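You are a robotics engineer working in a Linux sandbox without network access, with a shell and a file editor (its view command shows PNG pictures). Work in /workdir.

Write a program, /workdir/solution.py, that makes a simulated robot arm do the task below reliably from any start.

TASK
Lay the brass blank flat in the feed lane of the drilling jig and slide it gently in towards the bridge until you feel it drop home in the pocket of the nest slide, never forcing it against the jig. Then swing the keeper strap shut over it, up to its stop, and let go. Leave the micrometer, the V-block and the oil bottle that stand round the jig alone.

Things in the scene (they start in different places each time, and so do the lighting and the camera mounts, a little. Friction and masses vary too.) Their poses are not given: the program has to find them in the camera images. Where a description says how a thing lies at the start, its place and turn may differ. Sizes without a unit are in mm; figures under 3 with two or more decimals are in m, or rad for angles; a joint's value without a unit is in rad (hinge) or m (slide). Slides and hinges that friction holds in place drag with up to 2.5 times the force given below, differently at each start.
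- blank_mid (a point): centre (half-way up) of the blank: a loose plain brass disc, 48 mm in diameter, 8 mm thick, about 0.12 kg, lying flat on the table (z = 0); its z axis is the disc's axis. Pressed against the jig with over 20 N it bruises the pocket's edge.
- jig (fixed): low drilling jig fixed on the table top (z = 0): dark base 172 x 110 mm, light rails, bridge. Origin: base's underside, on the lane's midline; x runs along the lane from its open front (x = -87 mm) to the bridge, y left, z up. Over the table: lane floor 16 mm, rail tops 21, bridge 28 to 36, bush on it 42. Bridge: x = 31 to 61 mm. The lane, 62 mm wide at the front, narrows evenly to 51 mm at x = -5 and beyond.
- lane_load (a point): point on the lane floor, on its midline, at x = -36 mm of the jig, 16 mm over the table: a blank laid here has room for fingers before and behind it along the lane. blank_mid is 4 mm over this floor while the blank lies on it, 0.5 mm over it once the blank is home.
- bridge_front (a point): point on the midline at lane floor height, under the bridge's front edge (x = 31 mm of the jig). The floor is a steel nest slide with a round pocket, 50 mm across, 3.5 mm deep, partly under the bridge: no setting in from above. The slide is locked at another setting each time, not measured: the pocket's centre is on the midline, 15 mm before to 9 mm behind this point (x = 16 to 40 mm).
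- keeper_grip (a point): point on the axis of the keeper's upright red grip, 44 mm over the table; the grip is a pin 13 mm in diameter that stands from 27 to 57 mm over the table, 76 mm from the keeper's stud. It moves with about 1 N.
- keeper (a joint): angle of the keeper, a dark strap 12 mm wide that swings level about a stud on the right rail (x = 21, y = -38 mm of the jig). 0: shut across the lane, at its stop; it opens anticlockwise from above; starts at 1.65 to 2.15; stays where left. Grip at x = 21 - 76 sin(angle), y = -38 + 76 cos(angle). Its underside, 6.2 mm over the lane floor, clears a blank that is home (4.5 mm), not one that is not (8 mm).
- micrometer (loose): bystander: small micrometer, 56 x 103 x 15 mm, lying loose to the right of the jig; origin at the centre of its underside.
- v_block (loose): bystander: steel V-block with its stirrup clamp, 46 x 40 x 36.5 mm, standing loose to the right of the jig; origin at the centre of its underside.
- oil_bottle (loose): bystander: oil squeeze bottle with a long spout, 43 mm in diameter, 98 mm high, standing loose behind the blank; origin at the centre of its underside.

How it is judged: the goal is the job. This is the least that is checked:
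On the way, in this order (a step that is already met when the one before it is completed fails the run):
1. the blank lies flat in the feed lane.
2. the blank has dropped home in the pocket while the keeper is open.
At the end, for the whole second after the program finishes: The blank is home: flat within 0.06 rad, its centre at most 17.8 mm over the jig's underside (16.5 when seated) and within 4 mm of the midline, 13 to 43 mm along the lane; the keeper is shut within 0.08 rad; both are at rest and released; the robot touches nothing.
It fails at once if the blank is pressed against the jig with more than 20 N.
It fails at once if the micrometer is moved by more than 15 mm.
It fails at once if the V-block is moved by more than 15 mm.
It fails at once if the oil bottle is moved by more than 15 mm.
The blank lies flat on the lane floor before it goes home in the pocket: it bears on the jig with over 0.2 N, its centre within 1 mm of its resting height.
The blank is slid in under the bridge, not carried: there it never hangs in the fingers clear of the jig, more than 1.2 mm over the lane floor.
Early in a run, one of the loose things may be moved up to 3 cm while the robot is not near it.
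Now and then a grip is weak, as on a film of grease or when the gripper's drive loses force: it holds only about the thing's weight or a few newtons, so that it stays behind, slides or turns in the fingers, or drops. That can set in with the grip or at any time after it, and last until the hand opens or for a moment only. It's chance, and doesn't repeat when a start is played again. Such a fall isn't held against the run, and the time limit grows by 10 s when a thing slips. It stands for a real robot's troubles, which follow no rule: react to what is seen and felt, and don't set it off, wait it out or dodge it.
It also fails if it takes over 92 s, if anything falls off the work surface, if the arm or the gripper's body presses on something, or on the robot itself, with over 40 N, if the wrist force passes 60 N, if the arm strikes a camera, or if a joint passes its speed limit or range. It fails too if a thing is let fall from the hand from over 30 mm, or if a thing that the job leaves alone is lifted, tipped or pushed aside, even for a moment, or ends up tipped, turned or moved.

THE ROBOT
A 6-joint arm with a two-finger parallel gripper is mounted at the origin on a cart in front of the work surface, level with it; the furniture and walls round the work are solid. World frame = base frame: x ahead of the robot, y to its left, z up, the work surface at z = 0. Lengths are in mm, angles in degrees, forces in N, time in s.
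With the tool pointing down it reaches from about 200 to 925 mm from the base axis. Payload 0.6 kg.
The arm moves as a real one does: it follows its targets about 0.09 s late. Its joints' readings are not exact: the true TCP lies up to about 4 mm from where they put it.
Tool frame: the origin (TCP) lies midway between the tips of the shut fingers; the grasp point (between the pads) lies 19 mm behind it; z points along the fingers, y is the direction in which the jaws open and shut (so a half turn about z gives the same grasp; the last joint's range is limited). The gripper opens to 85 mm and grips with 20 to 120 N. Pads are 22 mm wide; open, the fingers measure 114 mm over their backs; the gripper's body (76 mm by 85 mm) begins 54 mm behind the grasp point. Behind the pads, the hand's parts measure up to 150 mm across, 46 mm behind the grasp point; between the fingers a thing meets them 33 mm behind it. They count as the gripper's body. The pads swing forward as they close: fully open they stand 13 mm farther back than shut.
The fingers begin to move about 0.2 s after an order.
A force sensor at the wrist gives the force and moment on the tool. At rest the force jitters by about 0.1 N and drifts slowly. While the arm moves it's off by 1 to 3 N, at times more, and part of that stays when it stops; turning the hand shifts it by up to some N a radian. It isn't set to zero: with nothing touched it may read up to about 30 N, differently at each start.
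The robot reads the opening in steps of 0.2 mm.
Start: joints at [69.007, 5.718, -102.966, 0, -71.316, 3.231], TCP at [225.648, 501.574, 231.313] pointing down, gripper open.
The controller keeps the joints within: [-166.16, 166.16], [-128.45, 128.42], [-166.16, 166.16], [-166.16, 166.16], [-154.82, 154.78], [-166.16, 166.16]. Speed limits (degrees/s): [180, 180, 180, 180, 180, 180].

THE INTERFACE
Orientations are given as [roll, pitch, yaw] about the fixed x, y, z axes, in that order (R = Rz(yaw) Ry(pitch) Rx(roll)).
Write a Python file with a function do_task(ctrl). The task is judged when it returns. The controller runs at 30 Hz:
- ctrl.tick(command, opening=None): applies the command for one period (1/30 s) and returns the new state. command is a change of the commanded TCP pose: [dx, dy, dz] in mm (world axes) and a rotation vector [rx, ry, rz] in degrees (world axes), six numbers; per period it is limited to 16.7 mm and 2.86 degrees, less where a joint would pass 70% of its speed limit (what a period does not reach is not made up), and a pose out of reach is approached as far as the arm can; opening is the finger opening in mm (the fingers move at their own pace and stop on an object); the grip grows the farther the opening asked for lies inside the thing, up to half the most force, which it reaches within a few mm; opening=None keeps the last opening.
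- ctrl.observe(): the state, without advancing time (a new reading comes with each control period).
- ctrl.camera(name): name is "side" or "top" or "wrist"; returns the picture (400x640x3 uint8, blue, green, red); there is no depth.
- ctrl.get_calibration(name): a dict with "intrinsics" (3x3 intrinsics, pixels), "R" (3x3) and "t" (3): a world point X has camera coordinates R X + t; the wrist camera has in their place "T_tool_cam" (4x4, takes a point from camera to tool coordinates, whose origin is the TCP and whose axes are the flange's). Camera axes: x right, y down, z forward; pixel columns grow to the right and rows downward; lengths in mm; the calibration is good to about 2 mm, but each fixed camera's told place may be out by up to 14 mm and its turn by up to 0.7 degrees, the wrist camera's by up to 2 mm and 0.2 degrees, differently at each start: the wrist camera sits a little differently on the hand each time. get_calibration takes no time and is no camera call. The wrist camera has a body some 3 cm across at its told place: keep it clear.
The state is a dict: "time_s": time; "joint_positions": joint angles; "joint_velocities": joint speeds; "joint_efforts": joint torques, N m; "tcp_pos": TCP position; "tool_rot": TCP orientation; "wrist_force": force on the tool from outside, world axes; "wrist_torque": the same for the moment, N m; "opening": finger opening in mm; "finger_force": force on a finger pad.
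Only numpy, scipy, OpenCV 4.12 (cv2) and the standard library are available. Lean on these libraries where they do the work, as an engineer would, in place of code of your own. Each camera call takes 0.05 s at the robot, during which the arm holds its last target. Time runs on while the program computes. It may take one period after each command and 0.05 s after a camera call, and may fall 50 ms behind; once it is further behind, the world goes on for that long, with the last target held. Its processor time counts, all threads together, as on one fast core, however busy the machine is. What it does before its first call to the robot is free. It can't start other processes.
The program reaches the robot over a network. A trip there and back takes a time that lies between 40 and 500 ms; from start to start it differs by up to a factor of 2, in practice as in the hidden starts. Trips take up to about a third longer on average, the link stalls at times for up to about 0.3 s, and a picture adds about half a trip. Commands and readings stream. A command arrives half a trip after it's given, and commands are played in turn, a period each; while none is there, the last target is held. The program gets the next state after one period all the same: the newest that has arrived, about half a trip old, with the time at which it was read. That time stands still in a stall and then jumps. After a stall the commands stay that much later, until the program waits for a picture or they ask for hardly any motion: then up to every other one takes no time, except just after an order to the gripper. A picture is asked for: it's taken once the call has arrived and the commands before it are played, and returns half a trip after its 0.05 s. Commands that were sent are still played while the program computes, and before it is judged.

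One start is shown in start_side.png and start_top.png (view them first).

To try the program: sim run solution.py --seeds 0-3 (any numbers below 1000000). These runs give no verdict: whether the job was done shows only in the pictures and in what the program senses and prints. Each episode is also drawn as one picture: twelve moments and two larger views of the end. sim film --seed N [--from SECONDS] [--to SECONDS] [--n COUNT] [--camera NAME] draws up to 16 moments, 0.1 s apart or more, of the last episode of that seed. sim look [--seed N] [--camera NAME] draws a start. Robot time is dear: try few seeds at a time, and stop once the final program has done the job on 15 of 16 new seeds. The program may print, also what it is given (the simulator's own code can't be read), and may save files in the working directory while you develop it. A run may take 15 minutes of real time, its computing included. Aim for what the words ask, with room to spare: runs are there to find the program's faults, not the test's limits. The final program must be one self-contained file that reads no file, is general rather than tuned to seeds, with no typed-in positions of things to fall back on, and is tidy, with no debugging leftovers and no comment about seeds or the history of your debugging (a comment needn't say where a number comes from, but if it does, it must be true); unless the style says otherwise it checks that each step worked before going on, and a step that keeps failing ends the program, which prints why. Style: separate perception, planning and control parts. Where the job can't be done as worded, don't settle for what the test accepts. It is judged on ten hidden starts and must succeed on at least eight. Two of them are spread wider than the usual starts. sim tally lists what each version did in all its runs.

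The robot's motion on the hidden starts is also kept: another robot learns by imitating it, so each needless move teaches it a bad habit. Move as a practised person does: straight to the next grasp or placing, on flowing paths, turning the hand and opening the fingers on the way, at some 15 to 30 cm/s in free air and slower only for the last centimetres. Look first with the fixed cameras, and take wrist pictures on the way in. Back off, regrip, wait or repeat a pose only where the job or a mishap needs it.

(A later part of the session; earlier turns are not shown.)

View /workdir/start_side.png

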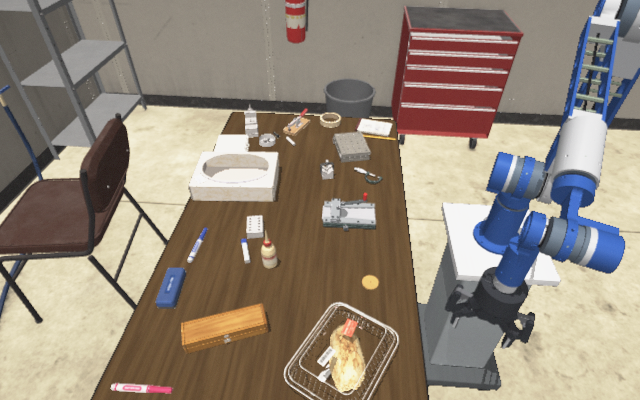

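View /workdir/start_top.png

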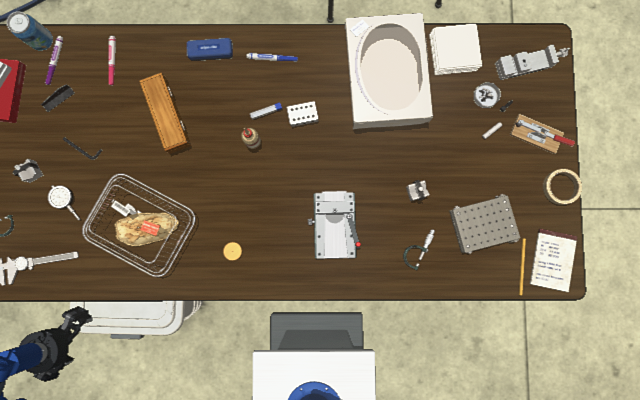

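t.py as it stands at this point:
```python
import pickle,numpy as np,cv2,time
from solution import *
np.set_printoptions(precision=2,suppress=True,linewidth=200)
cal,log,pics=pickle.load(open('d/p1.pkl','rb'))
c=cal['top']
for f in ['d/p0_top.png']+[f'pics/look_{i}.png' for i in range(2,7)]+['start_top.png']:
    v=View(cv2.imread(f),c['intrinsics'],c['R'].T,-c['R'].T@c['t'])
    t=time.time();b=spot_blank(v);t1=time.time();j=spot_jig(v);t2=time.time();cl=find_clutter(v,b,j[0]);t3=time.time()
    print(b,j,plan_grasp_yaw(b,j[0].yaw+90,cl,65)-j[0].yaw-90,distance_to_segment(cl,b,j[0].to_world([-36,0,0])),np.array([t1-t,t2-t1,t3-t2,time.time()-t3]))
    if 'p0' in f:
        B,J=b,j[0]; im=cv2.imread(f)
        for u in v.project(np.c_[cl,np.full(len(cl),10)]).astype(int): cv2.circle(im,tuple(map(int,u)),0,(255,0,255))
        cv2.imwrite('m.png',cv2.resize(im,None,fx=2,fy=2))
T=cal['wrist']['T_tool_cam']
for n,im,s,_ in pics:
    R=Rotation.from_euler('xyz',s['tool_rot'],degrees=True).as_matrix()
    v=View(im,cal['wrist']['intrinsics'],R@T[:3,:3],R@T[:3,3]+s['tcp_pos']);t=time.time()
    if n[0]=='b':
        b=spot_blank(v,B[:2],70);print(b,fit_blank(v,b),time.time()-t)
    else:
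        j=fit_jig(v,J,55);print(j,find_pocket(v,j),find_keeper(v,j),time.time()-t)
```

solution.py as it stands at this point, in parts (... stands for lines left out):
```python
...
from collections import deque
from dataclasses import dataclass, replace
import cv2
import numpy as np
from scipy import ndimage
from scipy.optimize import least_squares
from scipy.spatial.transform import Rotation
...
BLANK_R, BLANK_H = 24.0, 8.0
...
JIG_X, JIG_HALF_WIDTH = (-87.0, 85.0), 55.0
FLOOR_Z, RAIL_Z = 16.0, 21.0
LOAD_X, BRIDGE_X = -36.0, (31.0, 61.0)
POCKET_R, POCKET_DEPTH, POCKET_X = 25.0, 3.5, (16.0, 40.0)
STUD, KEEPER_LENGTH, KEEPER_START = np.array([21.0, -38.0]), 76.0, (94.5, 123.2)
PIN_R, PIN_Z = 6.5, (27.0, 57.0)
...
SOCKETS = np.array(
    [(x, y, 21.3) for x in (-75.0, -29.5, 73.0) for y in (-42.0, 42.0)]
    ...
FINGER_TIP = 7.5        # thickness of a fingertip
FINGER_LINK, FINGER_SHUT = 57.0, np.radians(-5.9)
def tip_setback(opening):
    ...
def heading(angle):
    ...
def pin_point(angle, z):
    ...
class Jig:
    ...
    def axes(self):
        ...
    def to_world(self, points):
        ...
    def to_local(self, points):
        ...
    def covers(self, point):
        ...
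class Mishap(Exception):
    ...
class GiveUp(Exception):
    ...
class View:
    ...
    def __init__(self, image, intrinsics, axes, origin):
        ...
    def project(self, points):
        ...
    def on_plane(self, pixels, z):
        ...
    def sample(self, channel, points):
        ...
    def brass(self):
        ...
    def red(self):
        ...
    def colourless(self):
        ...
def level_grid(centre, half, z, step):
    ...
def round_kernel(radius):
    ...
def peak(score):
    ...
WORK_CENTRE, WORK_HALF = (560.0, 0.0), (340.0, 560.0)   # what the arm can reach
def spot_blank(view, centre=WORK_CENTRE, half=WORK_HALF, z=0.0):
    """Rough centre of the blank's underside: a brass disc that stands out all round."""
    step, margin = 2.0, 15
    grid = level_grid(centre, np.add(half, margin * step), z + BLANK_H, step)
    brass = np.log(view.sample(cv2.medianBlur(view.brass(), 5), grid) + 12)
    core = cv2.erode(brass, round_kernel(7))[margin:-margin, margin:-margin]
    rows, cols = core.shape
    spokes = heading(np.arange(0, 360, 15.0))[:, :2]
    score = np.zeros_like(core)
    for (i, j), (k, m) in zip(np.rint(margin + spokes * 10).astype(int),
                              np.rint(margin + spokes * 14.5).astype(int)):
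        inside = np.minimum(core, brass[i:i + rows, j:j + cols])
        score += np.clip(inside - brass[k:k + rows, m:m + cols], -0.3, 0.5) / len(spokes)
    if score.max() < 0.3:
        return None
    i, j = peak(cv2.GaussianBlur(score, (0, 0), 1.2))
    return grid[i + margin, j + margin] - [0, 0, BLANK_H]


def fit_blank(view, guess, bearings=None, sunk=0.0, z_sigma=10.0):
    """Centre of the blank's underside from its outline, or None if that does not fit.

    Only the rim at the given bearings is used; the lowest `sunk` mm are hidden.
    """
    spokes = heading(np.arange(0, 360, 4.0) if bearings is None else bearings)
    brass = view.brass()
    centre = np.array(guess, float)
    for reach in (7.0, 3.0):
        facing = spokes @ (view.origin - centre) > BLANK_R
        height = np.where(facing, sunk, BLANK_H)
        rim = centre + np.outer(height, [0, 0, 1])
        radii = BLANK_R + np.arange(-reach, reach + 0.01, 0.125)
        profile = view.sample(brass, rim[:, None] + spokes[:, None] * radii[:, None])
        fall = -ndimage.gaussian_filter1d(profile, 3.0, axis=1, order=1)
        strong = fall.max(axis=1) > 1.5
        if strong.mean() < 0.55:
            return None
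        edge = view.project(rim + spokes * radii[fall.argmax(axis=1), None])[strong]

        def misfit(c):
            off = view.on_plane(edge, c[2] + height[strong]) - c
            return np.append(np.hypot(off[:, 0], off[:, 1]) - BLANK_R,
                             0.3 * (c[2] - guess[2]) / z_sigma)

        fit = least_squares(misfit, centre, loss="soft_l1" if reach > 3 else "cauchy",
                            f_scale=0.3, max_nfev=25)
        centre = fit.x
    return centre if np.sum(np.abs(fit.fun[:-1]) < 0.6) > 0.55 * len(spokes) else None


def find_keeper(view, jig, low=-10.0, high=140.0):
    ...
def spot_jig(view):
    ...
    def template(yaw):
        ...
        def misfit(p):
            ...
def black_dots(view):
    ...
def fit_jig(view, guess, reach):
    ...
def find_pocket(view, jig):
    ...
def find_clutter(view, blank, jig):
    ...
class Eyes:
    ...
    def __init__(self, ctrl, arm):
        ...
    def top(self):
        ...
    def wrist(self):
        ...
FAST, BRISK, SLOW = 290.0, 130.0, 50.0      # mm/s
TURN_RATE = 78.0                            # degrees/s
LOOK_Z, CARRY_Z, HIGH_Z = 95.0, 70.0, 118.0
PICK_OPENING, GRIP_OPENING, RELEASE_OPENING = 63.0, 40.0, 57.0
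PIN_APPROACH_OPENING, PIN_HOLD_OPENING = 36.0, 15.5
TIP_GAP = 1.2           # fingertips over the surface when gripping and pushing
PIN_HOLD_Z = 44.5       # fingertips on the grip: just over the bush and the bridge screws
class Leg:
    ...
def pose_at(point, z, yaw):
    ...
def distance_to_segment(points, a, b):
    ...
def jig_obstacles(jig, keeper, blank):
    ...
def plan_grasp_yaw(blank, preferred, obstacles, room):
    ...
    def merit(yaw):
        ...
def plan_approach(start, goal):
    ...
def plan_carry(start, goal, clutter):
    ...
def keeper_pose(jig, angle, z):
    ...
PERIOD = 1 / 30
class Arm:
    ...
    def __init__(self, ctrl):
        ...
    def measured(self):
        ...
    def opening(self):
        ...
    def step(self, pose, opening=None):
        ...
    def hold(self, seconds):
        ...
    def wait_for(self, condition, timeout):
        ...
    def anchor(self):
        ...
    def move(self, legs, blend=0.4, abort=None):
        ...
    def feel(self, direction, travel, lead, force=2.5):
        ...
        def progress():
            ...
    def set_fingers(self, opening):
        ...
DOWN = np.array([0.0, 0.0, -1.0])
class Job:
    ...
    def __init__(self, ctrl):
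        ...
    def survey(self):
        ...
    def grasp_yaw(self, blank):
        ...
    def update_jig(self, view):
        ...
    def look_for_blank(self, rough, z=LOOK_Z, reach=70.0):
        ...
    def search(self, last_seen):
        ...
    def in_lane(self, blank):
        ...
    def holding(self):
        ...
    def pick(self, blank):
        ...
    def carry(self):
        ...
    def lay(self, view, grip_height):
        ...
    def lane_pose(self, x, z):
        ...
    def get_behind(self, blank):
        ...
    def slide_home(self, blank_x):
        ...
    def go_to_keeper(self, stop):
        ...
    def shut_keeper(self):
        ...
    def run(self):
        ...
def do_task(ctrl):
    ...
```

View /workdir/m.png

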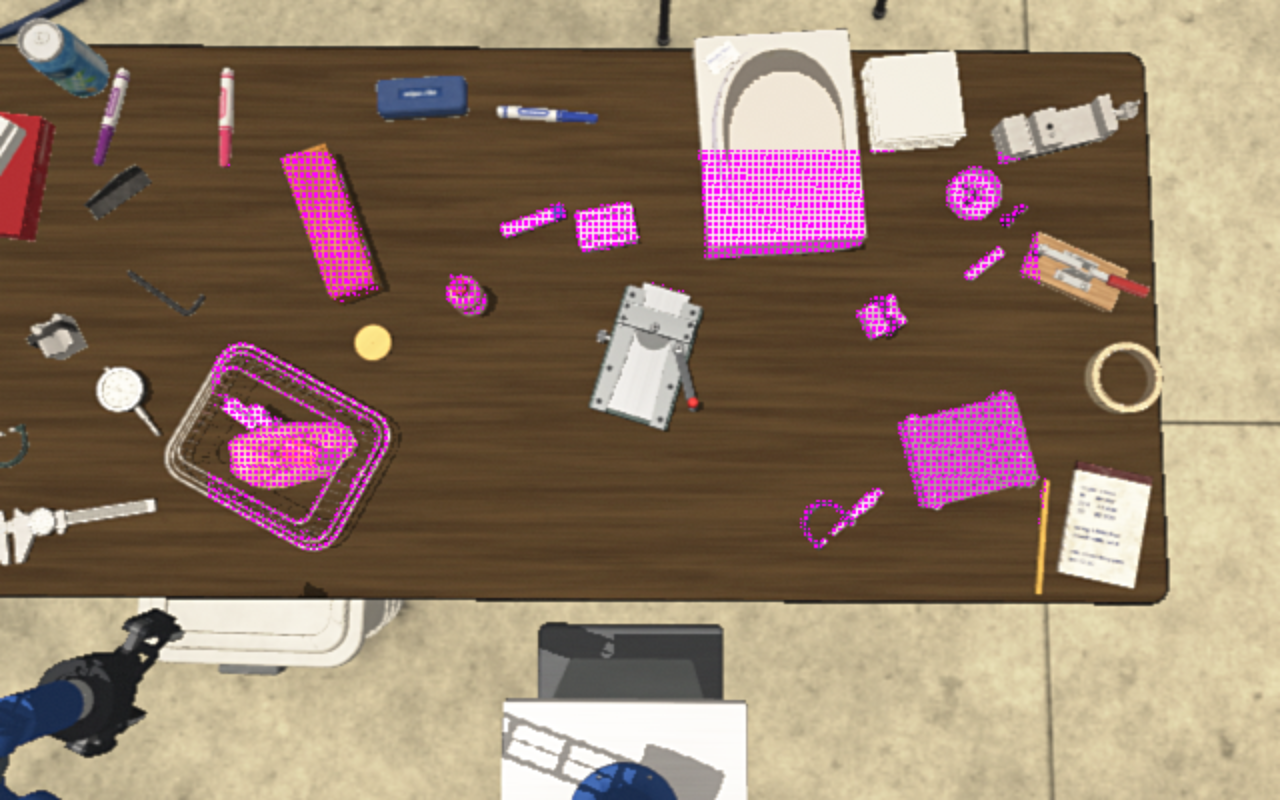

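```bash
cd /workdir; python3 - <<'E'
s=open('solution.py').read()
s=s.replace("""    brass = np.log(view.sample(cv2.medianBlur(view.brass(), 5), grid) + 12)
    core = cv2.erode(brass, round_kernel(7))""","""    brass = np.log(view.sample(cv2.blur(view.brass(), (2, 2)), grid) + 12)
    core = cv2.erode(cv2.medianBlur(brass, 5), round_kernel(7))""").replace("cv2.blur(view.brass(), (2, 2))","view.brass()")
open('solution.py','w').write(s)
E
python3 t.py | cut -c1-120; cat solution.py rec.txt > dev.py; sim run dev.py --seeds 0-1
```

```text
[634. 344.   0.] (Jig(origin=array([609.98, -24.81,   0.  ]), yaw=np.float64(-17.619418404854212)), 122.10529388895372) 
[570. 176.   0.] (Jig(origin=array([583.63, -75.5 ,   0.  ]), yaw=np.float64(16.880849041439518)), 107.4637433942164) 0.
[464. 230.   0.] (Jig(origin=array([ 480.11, -125.15,    0.  ]), yaw=np.float64(-12.803983390286962)), 116.0731984669057
[398. 236.   0.] (Jig(origin=array([488.87, -35.47,   0.  ]), yaw=np.float64(3.5802595403376163)), 106.72712100332224) 0
[448. 212.   0.] (Jig(origin=array([575.99, -88.02,   0.  ]), yaw=np.float64(-12.905678823159759)), 105.62143526183162) 
[582. 274.   0.] (Jig(origin=array([572.95, -64.52,   0.  ]), yaw=np.float64(-6.220994644252121)), 106.20976938161543) 2
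[418. 216.   0.] (Jig(origin=array([485.45, -55.92,   0.  ]), yaw=np.float64(0.010939933440205633)), 106.76357238177452)
[622. 346.   0.] [620.66 344.77   1.26] 0.007879495620727539
[622. 344.   0.] [620.91 344.34   1.81] 0.007685184478759766
Jig(origin=array([604.73, -23.46,   6.  ]), yaw=np.float64(-17.32139850946897)) 35.50330212152858 120.52117721527655 0.0
Jig(origin=array([604.63, -23.92,   5.65]), yaw=np.float64(-17.376963688279496)) 35.7132511471243 120.51823414773577 0.0
Jig(origin=array([604.64, -23.87,   5.55]), yaw=np.float64(-17.368613673428907)) 35.51264595233119 None 0.02029037475585
Jig(origin=array([605.04, -23.7 ,   6.18]), yaw=np.float64(-17.29455059304389)) 35.383194641257305 120.16045664304835 0.
Jig(origin=array([605.01, -24.19,   6.27]), yaw=np.float64(-17.27307186206206)) 35.495359858219494 120.09396400196908 0.
seed 0: ran (31.26 s, 0.12 s of it while the program computed)
  peaks (forces smoothed over 0.04 s; joint_speed as a share of its limit): {'wrist_N': 9.35, 'joint_speed': 0.47}
  printed:
    key b15d
    top [634. 344.   0.] (Jig(origin=array([609.98, -24.81,   0.  ]), yaw=np.float64(-17.619418404854212)), 122.10529388895372)
       blank [620. 346.   0.] [620.54 346.94   2.02]
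       felt 5.2 2.08 1.69 5.8
       surface 3.7918323194838415
       jig Jig(origin=array([604.53, -23.11,   4.98]), yaw=np.float64(-17.211995631788625))
       held [-0.66  0.4  -0.03] pocket 35.71053534853023
       felt 5.0 1.38 6.37 13.6417
       set down 17.141431368397225 by touch 18.329967517501498 by sight 21.012665846982372
       in lane [-35.15  -0.67  10.91] 35.10099972775116 Jig(origin=array([603.93, -24.47,   4.68]), yaw=np.float64(-17.39932033541608))
       felt 4.0 1.58 7.5 21.35
       stop 38.71277709821931 pocket 35.71053534853023
       jig Jig(origin=array([605.33, -25.16,   6.08]), yaw=np.float64(-17.25040853386328))
       home [36.54 -0.14 12.5 ] keeper 120.35633272420347 122.10529388895372
       felt 6.0 1.85 3.83 28.1333
       keeper stop [21.51 38.3  41.23]
       jig Jig(origin=array([605.26, -23.09,   5.53]), yaw=np.float64(-17.306432076759744))
       keeper 0.03441747577549936
seed 1: stopped at 3.08 s: the program stopped with an error, or used up its computing time (3.08 s, 0.11 s of it while the program computed)
  peaks (forces smoothed over 0.04 s; joint_speed as a share of its limit): {'wrist_N': 1.15, 'joint_speed': 0.3}
  printed:
    Traceback (most recent call last):
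      File "/workdir/dev.py", line 808, in do_task
        try: _do(C())
             ~~~^^^^^
      File "/workdir/dev.py", line 788, in do_task
        Job(ctrl).run()
        ~~~~~~~~~~~~~^^
      File "/workdir/dev.py", line 778, in run
        grip_height = self.pick(blank)
      File "/workdir/dev.py", line 623, in pick
        on_jig = self.jig.covers(blank)
      File "/workdir/dev.py", line 71, in covers
        x, y, _ = self.to_local(point)
                  ~~~~~~~~~~~~~^^^^^^^
      File "/workdir/dev.py", line 68, in to_local
        return (np.asarray(points) - self.origin) @ self.axes
                ~~~~~~~~~~~~~~~~~~~^~~~~~~~~~~~~
    TypeError: unsupported operand type(s) for -: 'NoneType' and 'float'
    key a442
    top [530. 166.   0.] (Jig(origin=array([539.07, -82.63,   0.  ]), yaw=np.float64(16.051708866568926)), 107.58038367052056)
seed 0 drawn, picture: /workdir/pics/film_4_0.png
seed 1 drawn, picture: /workdir/pics/film_4_1.png
2 run
```

```bash
cd /workdir; cat > show.py <<'E'
import pickle,sys,numpy as np,cv2
ims=[p[1] for k in sys.argv[1:] for p in pickle.load(open(f'd/r_{k}.pkl','rb'))[1]]
if len(ims)%2: ims.append(ims[0]*0)
cv2.imwrite('m.png',np.vstack([np.hstack(ims[i:i+2]) for i in range(0,len(ims),2)]))
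E
python3 show.py b15d a442
```

View /workdir/m.png

View /workdir/pics/film_4_0.png

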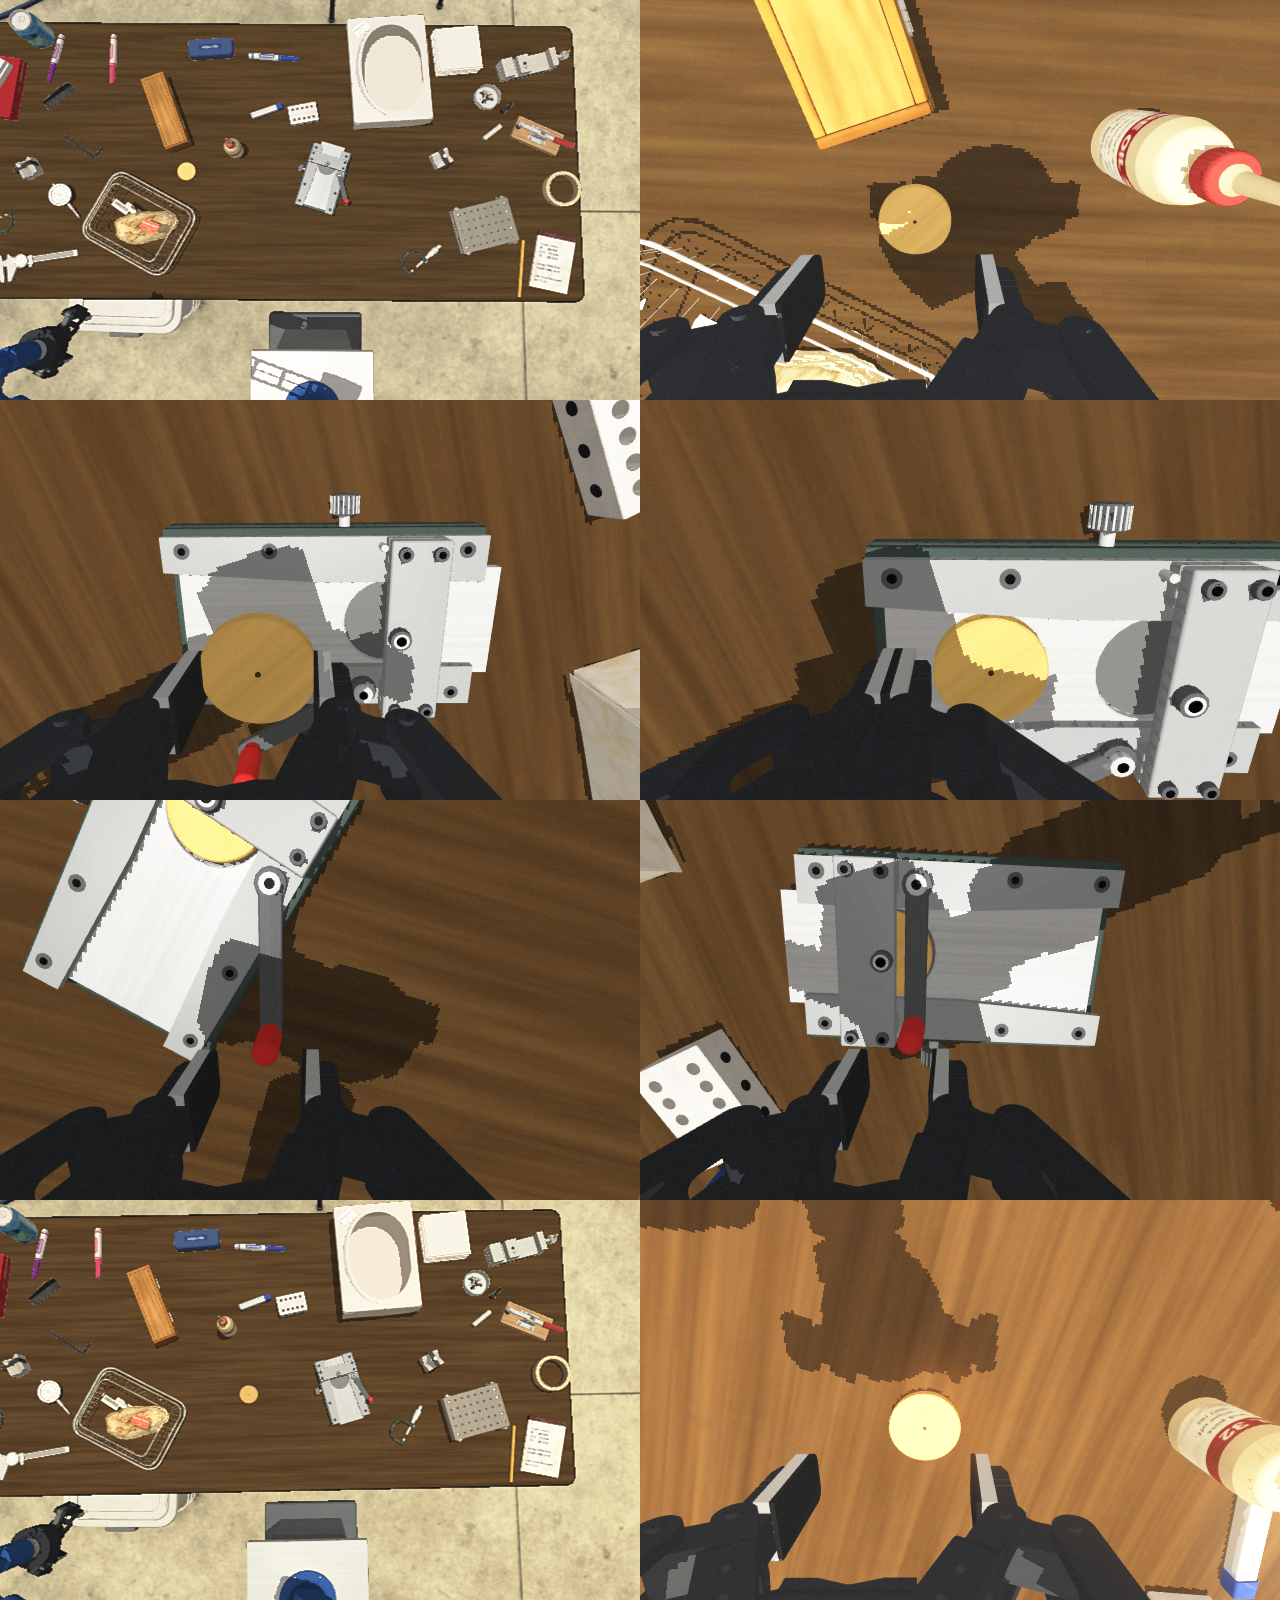

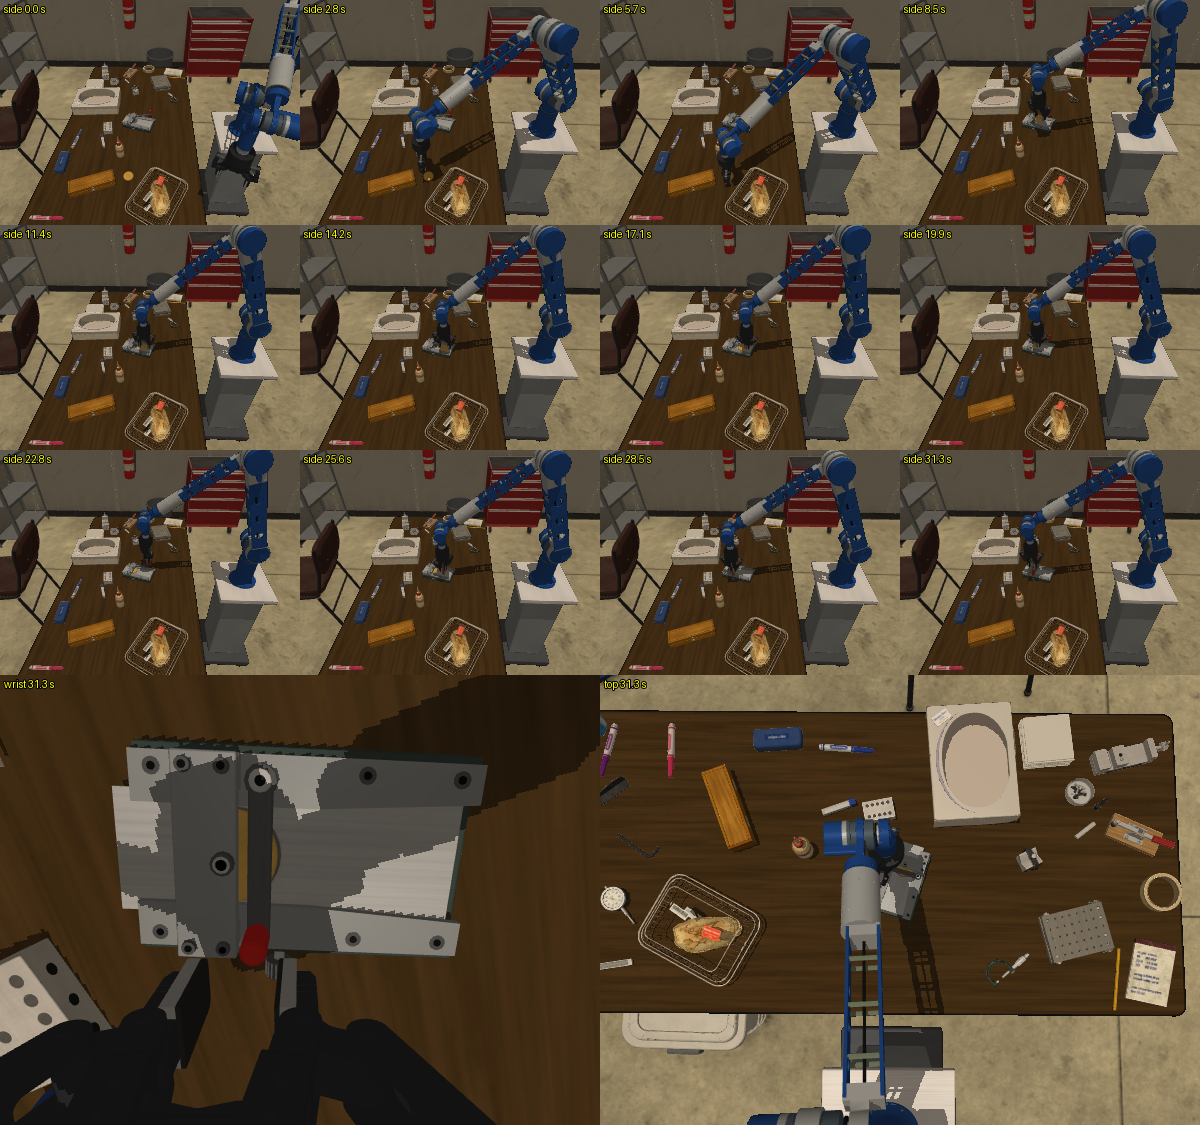

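```bash
cd /workdir; cat > t2.py <<'E'
import pickle,numpy as np,cv2,time
from solution import *
np.set_printoptions(precision=2,suppress=True,linewidth=200)
cal,log,pics=pickle.load(open('d/p1.pkl','rb'))
T=cal['wrist']['T_tool_cam'];J=Jig(np.array([605,-24,5.]),-17.3)
V=[]
for n,im,s,_ in pics[2:]:
    R=Rotation.from_euler('xyz',s['tool_rot'],degrees=True).as_matrix()
    V.append(View(im,cal['wrist']['intrinsics'],R@T[:3,:3],R@T[:3,3]+s['tcp_pos']))
for p in pickle.load(open('d/r_b15d.pkl','rb'))[1][2:]: V.append(View(*p[1:5]))
def edge(v,j,a,d,along,w=2.5):
    t=np.arange(-w,w,.05); P=np.array(a)+t[None,:,None]*np.array(d)+np.linspace(-1,1,15)[:,None,None]*np.array(along)
    pr=v.sample(v.image[...,0].copy(),j.to_world(P)).mean(0); g=np.abs(ndimage.gaussian_filter1d(pr,4,order=1))
    return np.dot(a,d)+t[g.argmax()]
for v in V:
    j=fit_jig(v,J,20); d=black_dots(v)
    S=np.vstack([SOCKETS,[21,-38,31]])
    out=[]
    for s in S:
        l=j.to_local(v.on_plane(d,s[2]+j.origin[2]))-s; e=l[np.linalg.norm(l,axis=1).argmin()]; out.append(e[:2] if np.linalg.norm(e)<2 else [np.nan]*2)
    print(np.array(out).T)
    print('  railfrontL',edge(v,j,(-87,42,21),(1,0,0),(0,5,0)),'railbackL',edge(v,j,(85,42,21),(1,0,0),(0,5,0)),'railbackR',edge(v,j,(85,-42,21),(1,0,0),(0,5,0)),'laneL',edge(v,j,(76,25.5,21),(0,1,0),(4,0,0)),'laneR',edge(v,j,(76,-25.5,21),(0,1,0),(4,0,0)))
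v=V[2];j=fit_jig(v,J,20)
g=level_grid((0,0),(100,65),21.,.14)
im=v.sample(v.image,j.to_world(g)).astype(np.uint8)
for x in(-87,85,-5):cv2.line(im,(0,int((x+100)/.14)),(2000,int((x+100)/.14)),(0,0,255))
for y in(-25.5,25.5,31,-31,55,-55):cv2.line(im,(int((y+65)/.14),0),(int((y+65)/.14),2000),(0,0,255))
cv2.imwrite('m.png',np.rot90(im))
E
python3 t2.py
```

View /workdir/m.png

```text
[[ 0.01 -0.05 -0.14 -0.08  0.24  0.21  0.17  0.13 -0.14 -0.06 -0.24 -0.17]
 [ 0.12 -0.06  0.02 -0.03 -0.01  0.05  0.15 -0.14  0.13 -0.09 -0.02  0.35]]
  railfrontL -85.9 railbackL 84.19999999999999 railbackR 84.14999999999999 laneL 24.749999999999993 laneR -23.400000000000016
[[  nan -0.01 -0.02 -0.12  0.19  0.27  0.03  0.12   nan -0.13 -0.25   nan]
 [  nan  0.01  0.05  0.03  0.21 -0.05  0.13 -0.03   nan -0.14 -0.06   nan]]
  railfrontL -85.95000000000002 railbackL 84.14999999999999 railbackR 84.05 laneL 24.649999999999995 laneR -25.05000000000001
[[ 0.11 -0.04   nan -0.12  0.2   0.26  0.06  0.14 -0.15 -0.15 -0.22 -0.19]
 [ 0.09  0.     nan  0.01  0.06 -0.01  0.02 -0.11  0.09  0.02 -0.09  0.32]]
  railfrontL -85.95000000000002 railbackL 84.19999999999999 railbackR 84.1 laneL 24.599999999999994 laneR -25.10000000000001
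[[  nan -0.1   0.14 -0.03  0.04   nan  0.17   nan -0.2    nan   nan -0.21]
 [  nan  0.08  0.09 -0.06 -0.     nan -0.06   nan -0.     nan   nan  0.41]]
  railfrontL -85.85000000000001 railbackL 85.1 railbackR 83.94999999999999 laneL 25.199999999999992 laneR -24.55000000000001
[[ 0.24  0.15 -0.08 -0.03  0.23  0.62 -0.06 -0.29 -0.33   nan -0.09 -0.3 ]
 [ 0.06 -0.15 -0.    0.04 -0.01  0.48 -0.13  0.1  -0.13   nan -0.03  0.37]]
  railfrontL -85.70000000000002 railbackL 84.44999999999999 railbackR 84.25 laneL 25.39999999999999 laneR -25.20000000000001
[[  nan -0.02   nan -0.07  0.18  0.29   nan  0.18 -0.18 -0.07 -0.28 -0.33]
 [  nan -0.04   nan -0.07  0.03 -0.02   nan -0.01  0.19 -0.04  0.03  0.45]]
  railfrontL -85.9 railbackL 84.14999999999999 railbackR 84.0 laneL 24.949999999999992 laneR -24.900000000000013
[[  nan -0.04   nan -0.07   nan   nan  0.11  0.22 -0.12  0.02 -0.15 -0.05]
 [  nan -0.01   nan -0.05   nan   nan  0.09 -0.01  0.11 -0.03 -0.03  0.18]]
  railfrontL -85.95000000000002 railbackL 86.69999999999999 railbackR 84.19999999999999 laneL 25.29999999999999 laneR -25.00000000000001
[[ 0.12 -0.04 -0.04 -0.01   nan   nan   nan   nan   nan   nan   nan   nan]
 [ 0.05  0.04 -0.06 -0.01   nan   nan   nan   nan   nan   nan   nan   nan]]
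  railfrontL -85.75000000000001 railbackL 87.14999999999998 railbackR 84.44999999999999 laneL 27.249999999999986 laneR -24.55000000000001
[[ 0.36 -0.06 -0.04 -0.    0.13  0.41 -0.05  0.11 -0.24 -0.06 -0.26 -0.2 ]
 [ 0.11 -0.2  -0.04  0.04 -0.02  0.28 -0.08  0.03 -0.06  0.17 -0.08  0.58]]
  railfrontL -85.75000000000001 railbackL 84.35 railbackR 84.14999999999999 laneL 23.9 laneR -25.30000000000001
```

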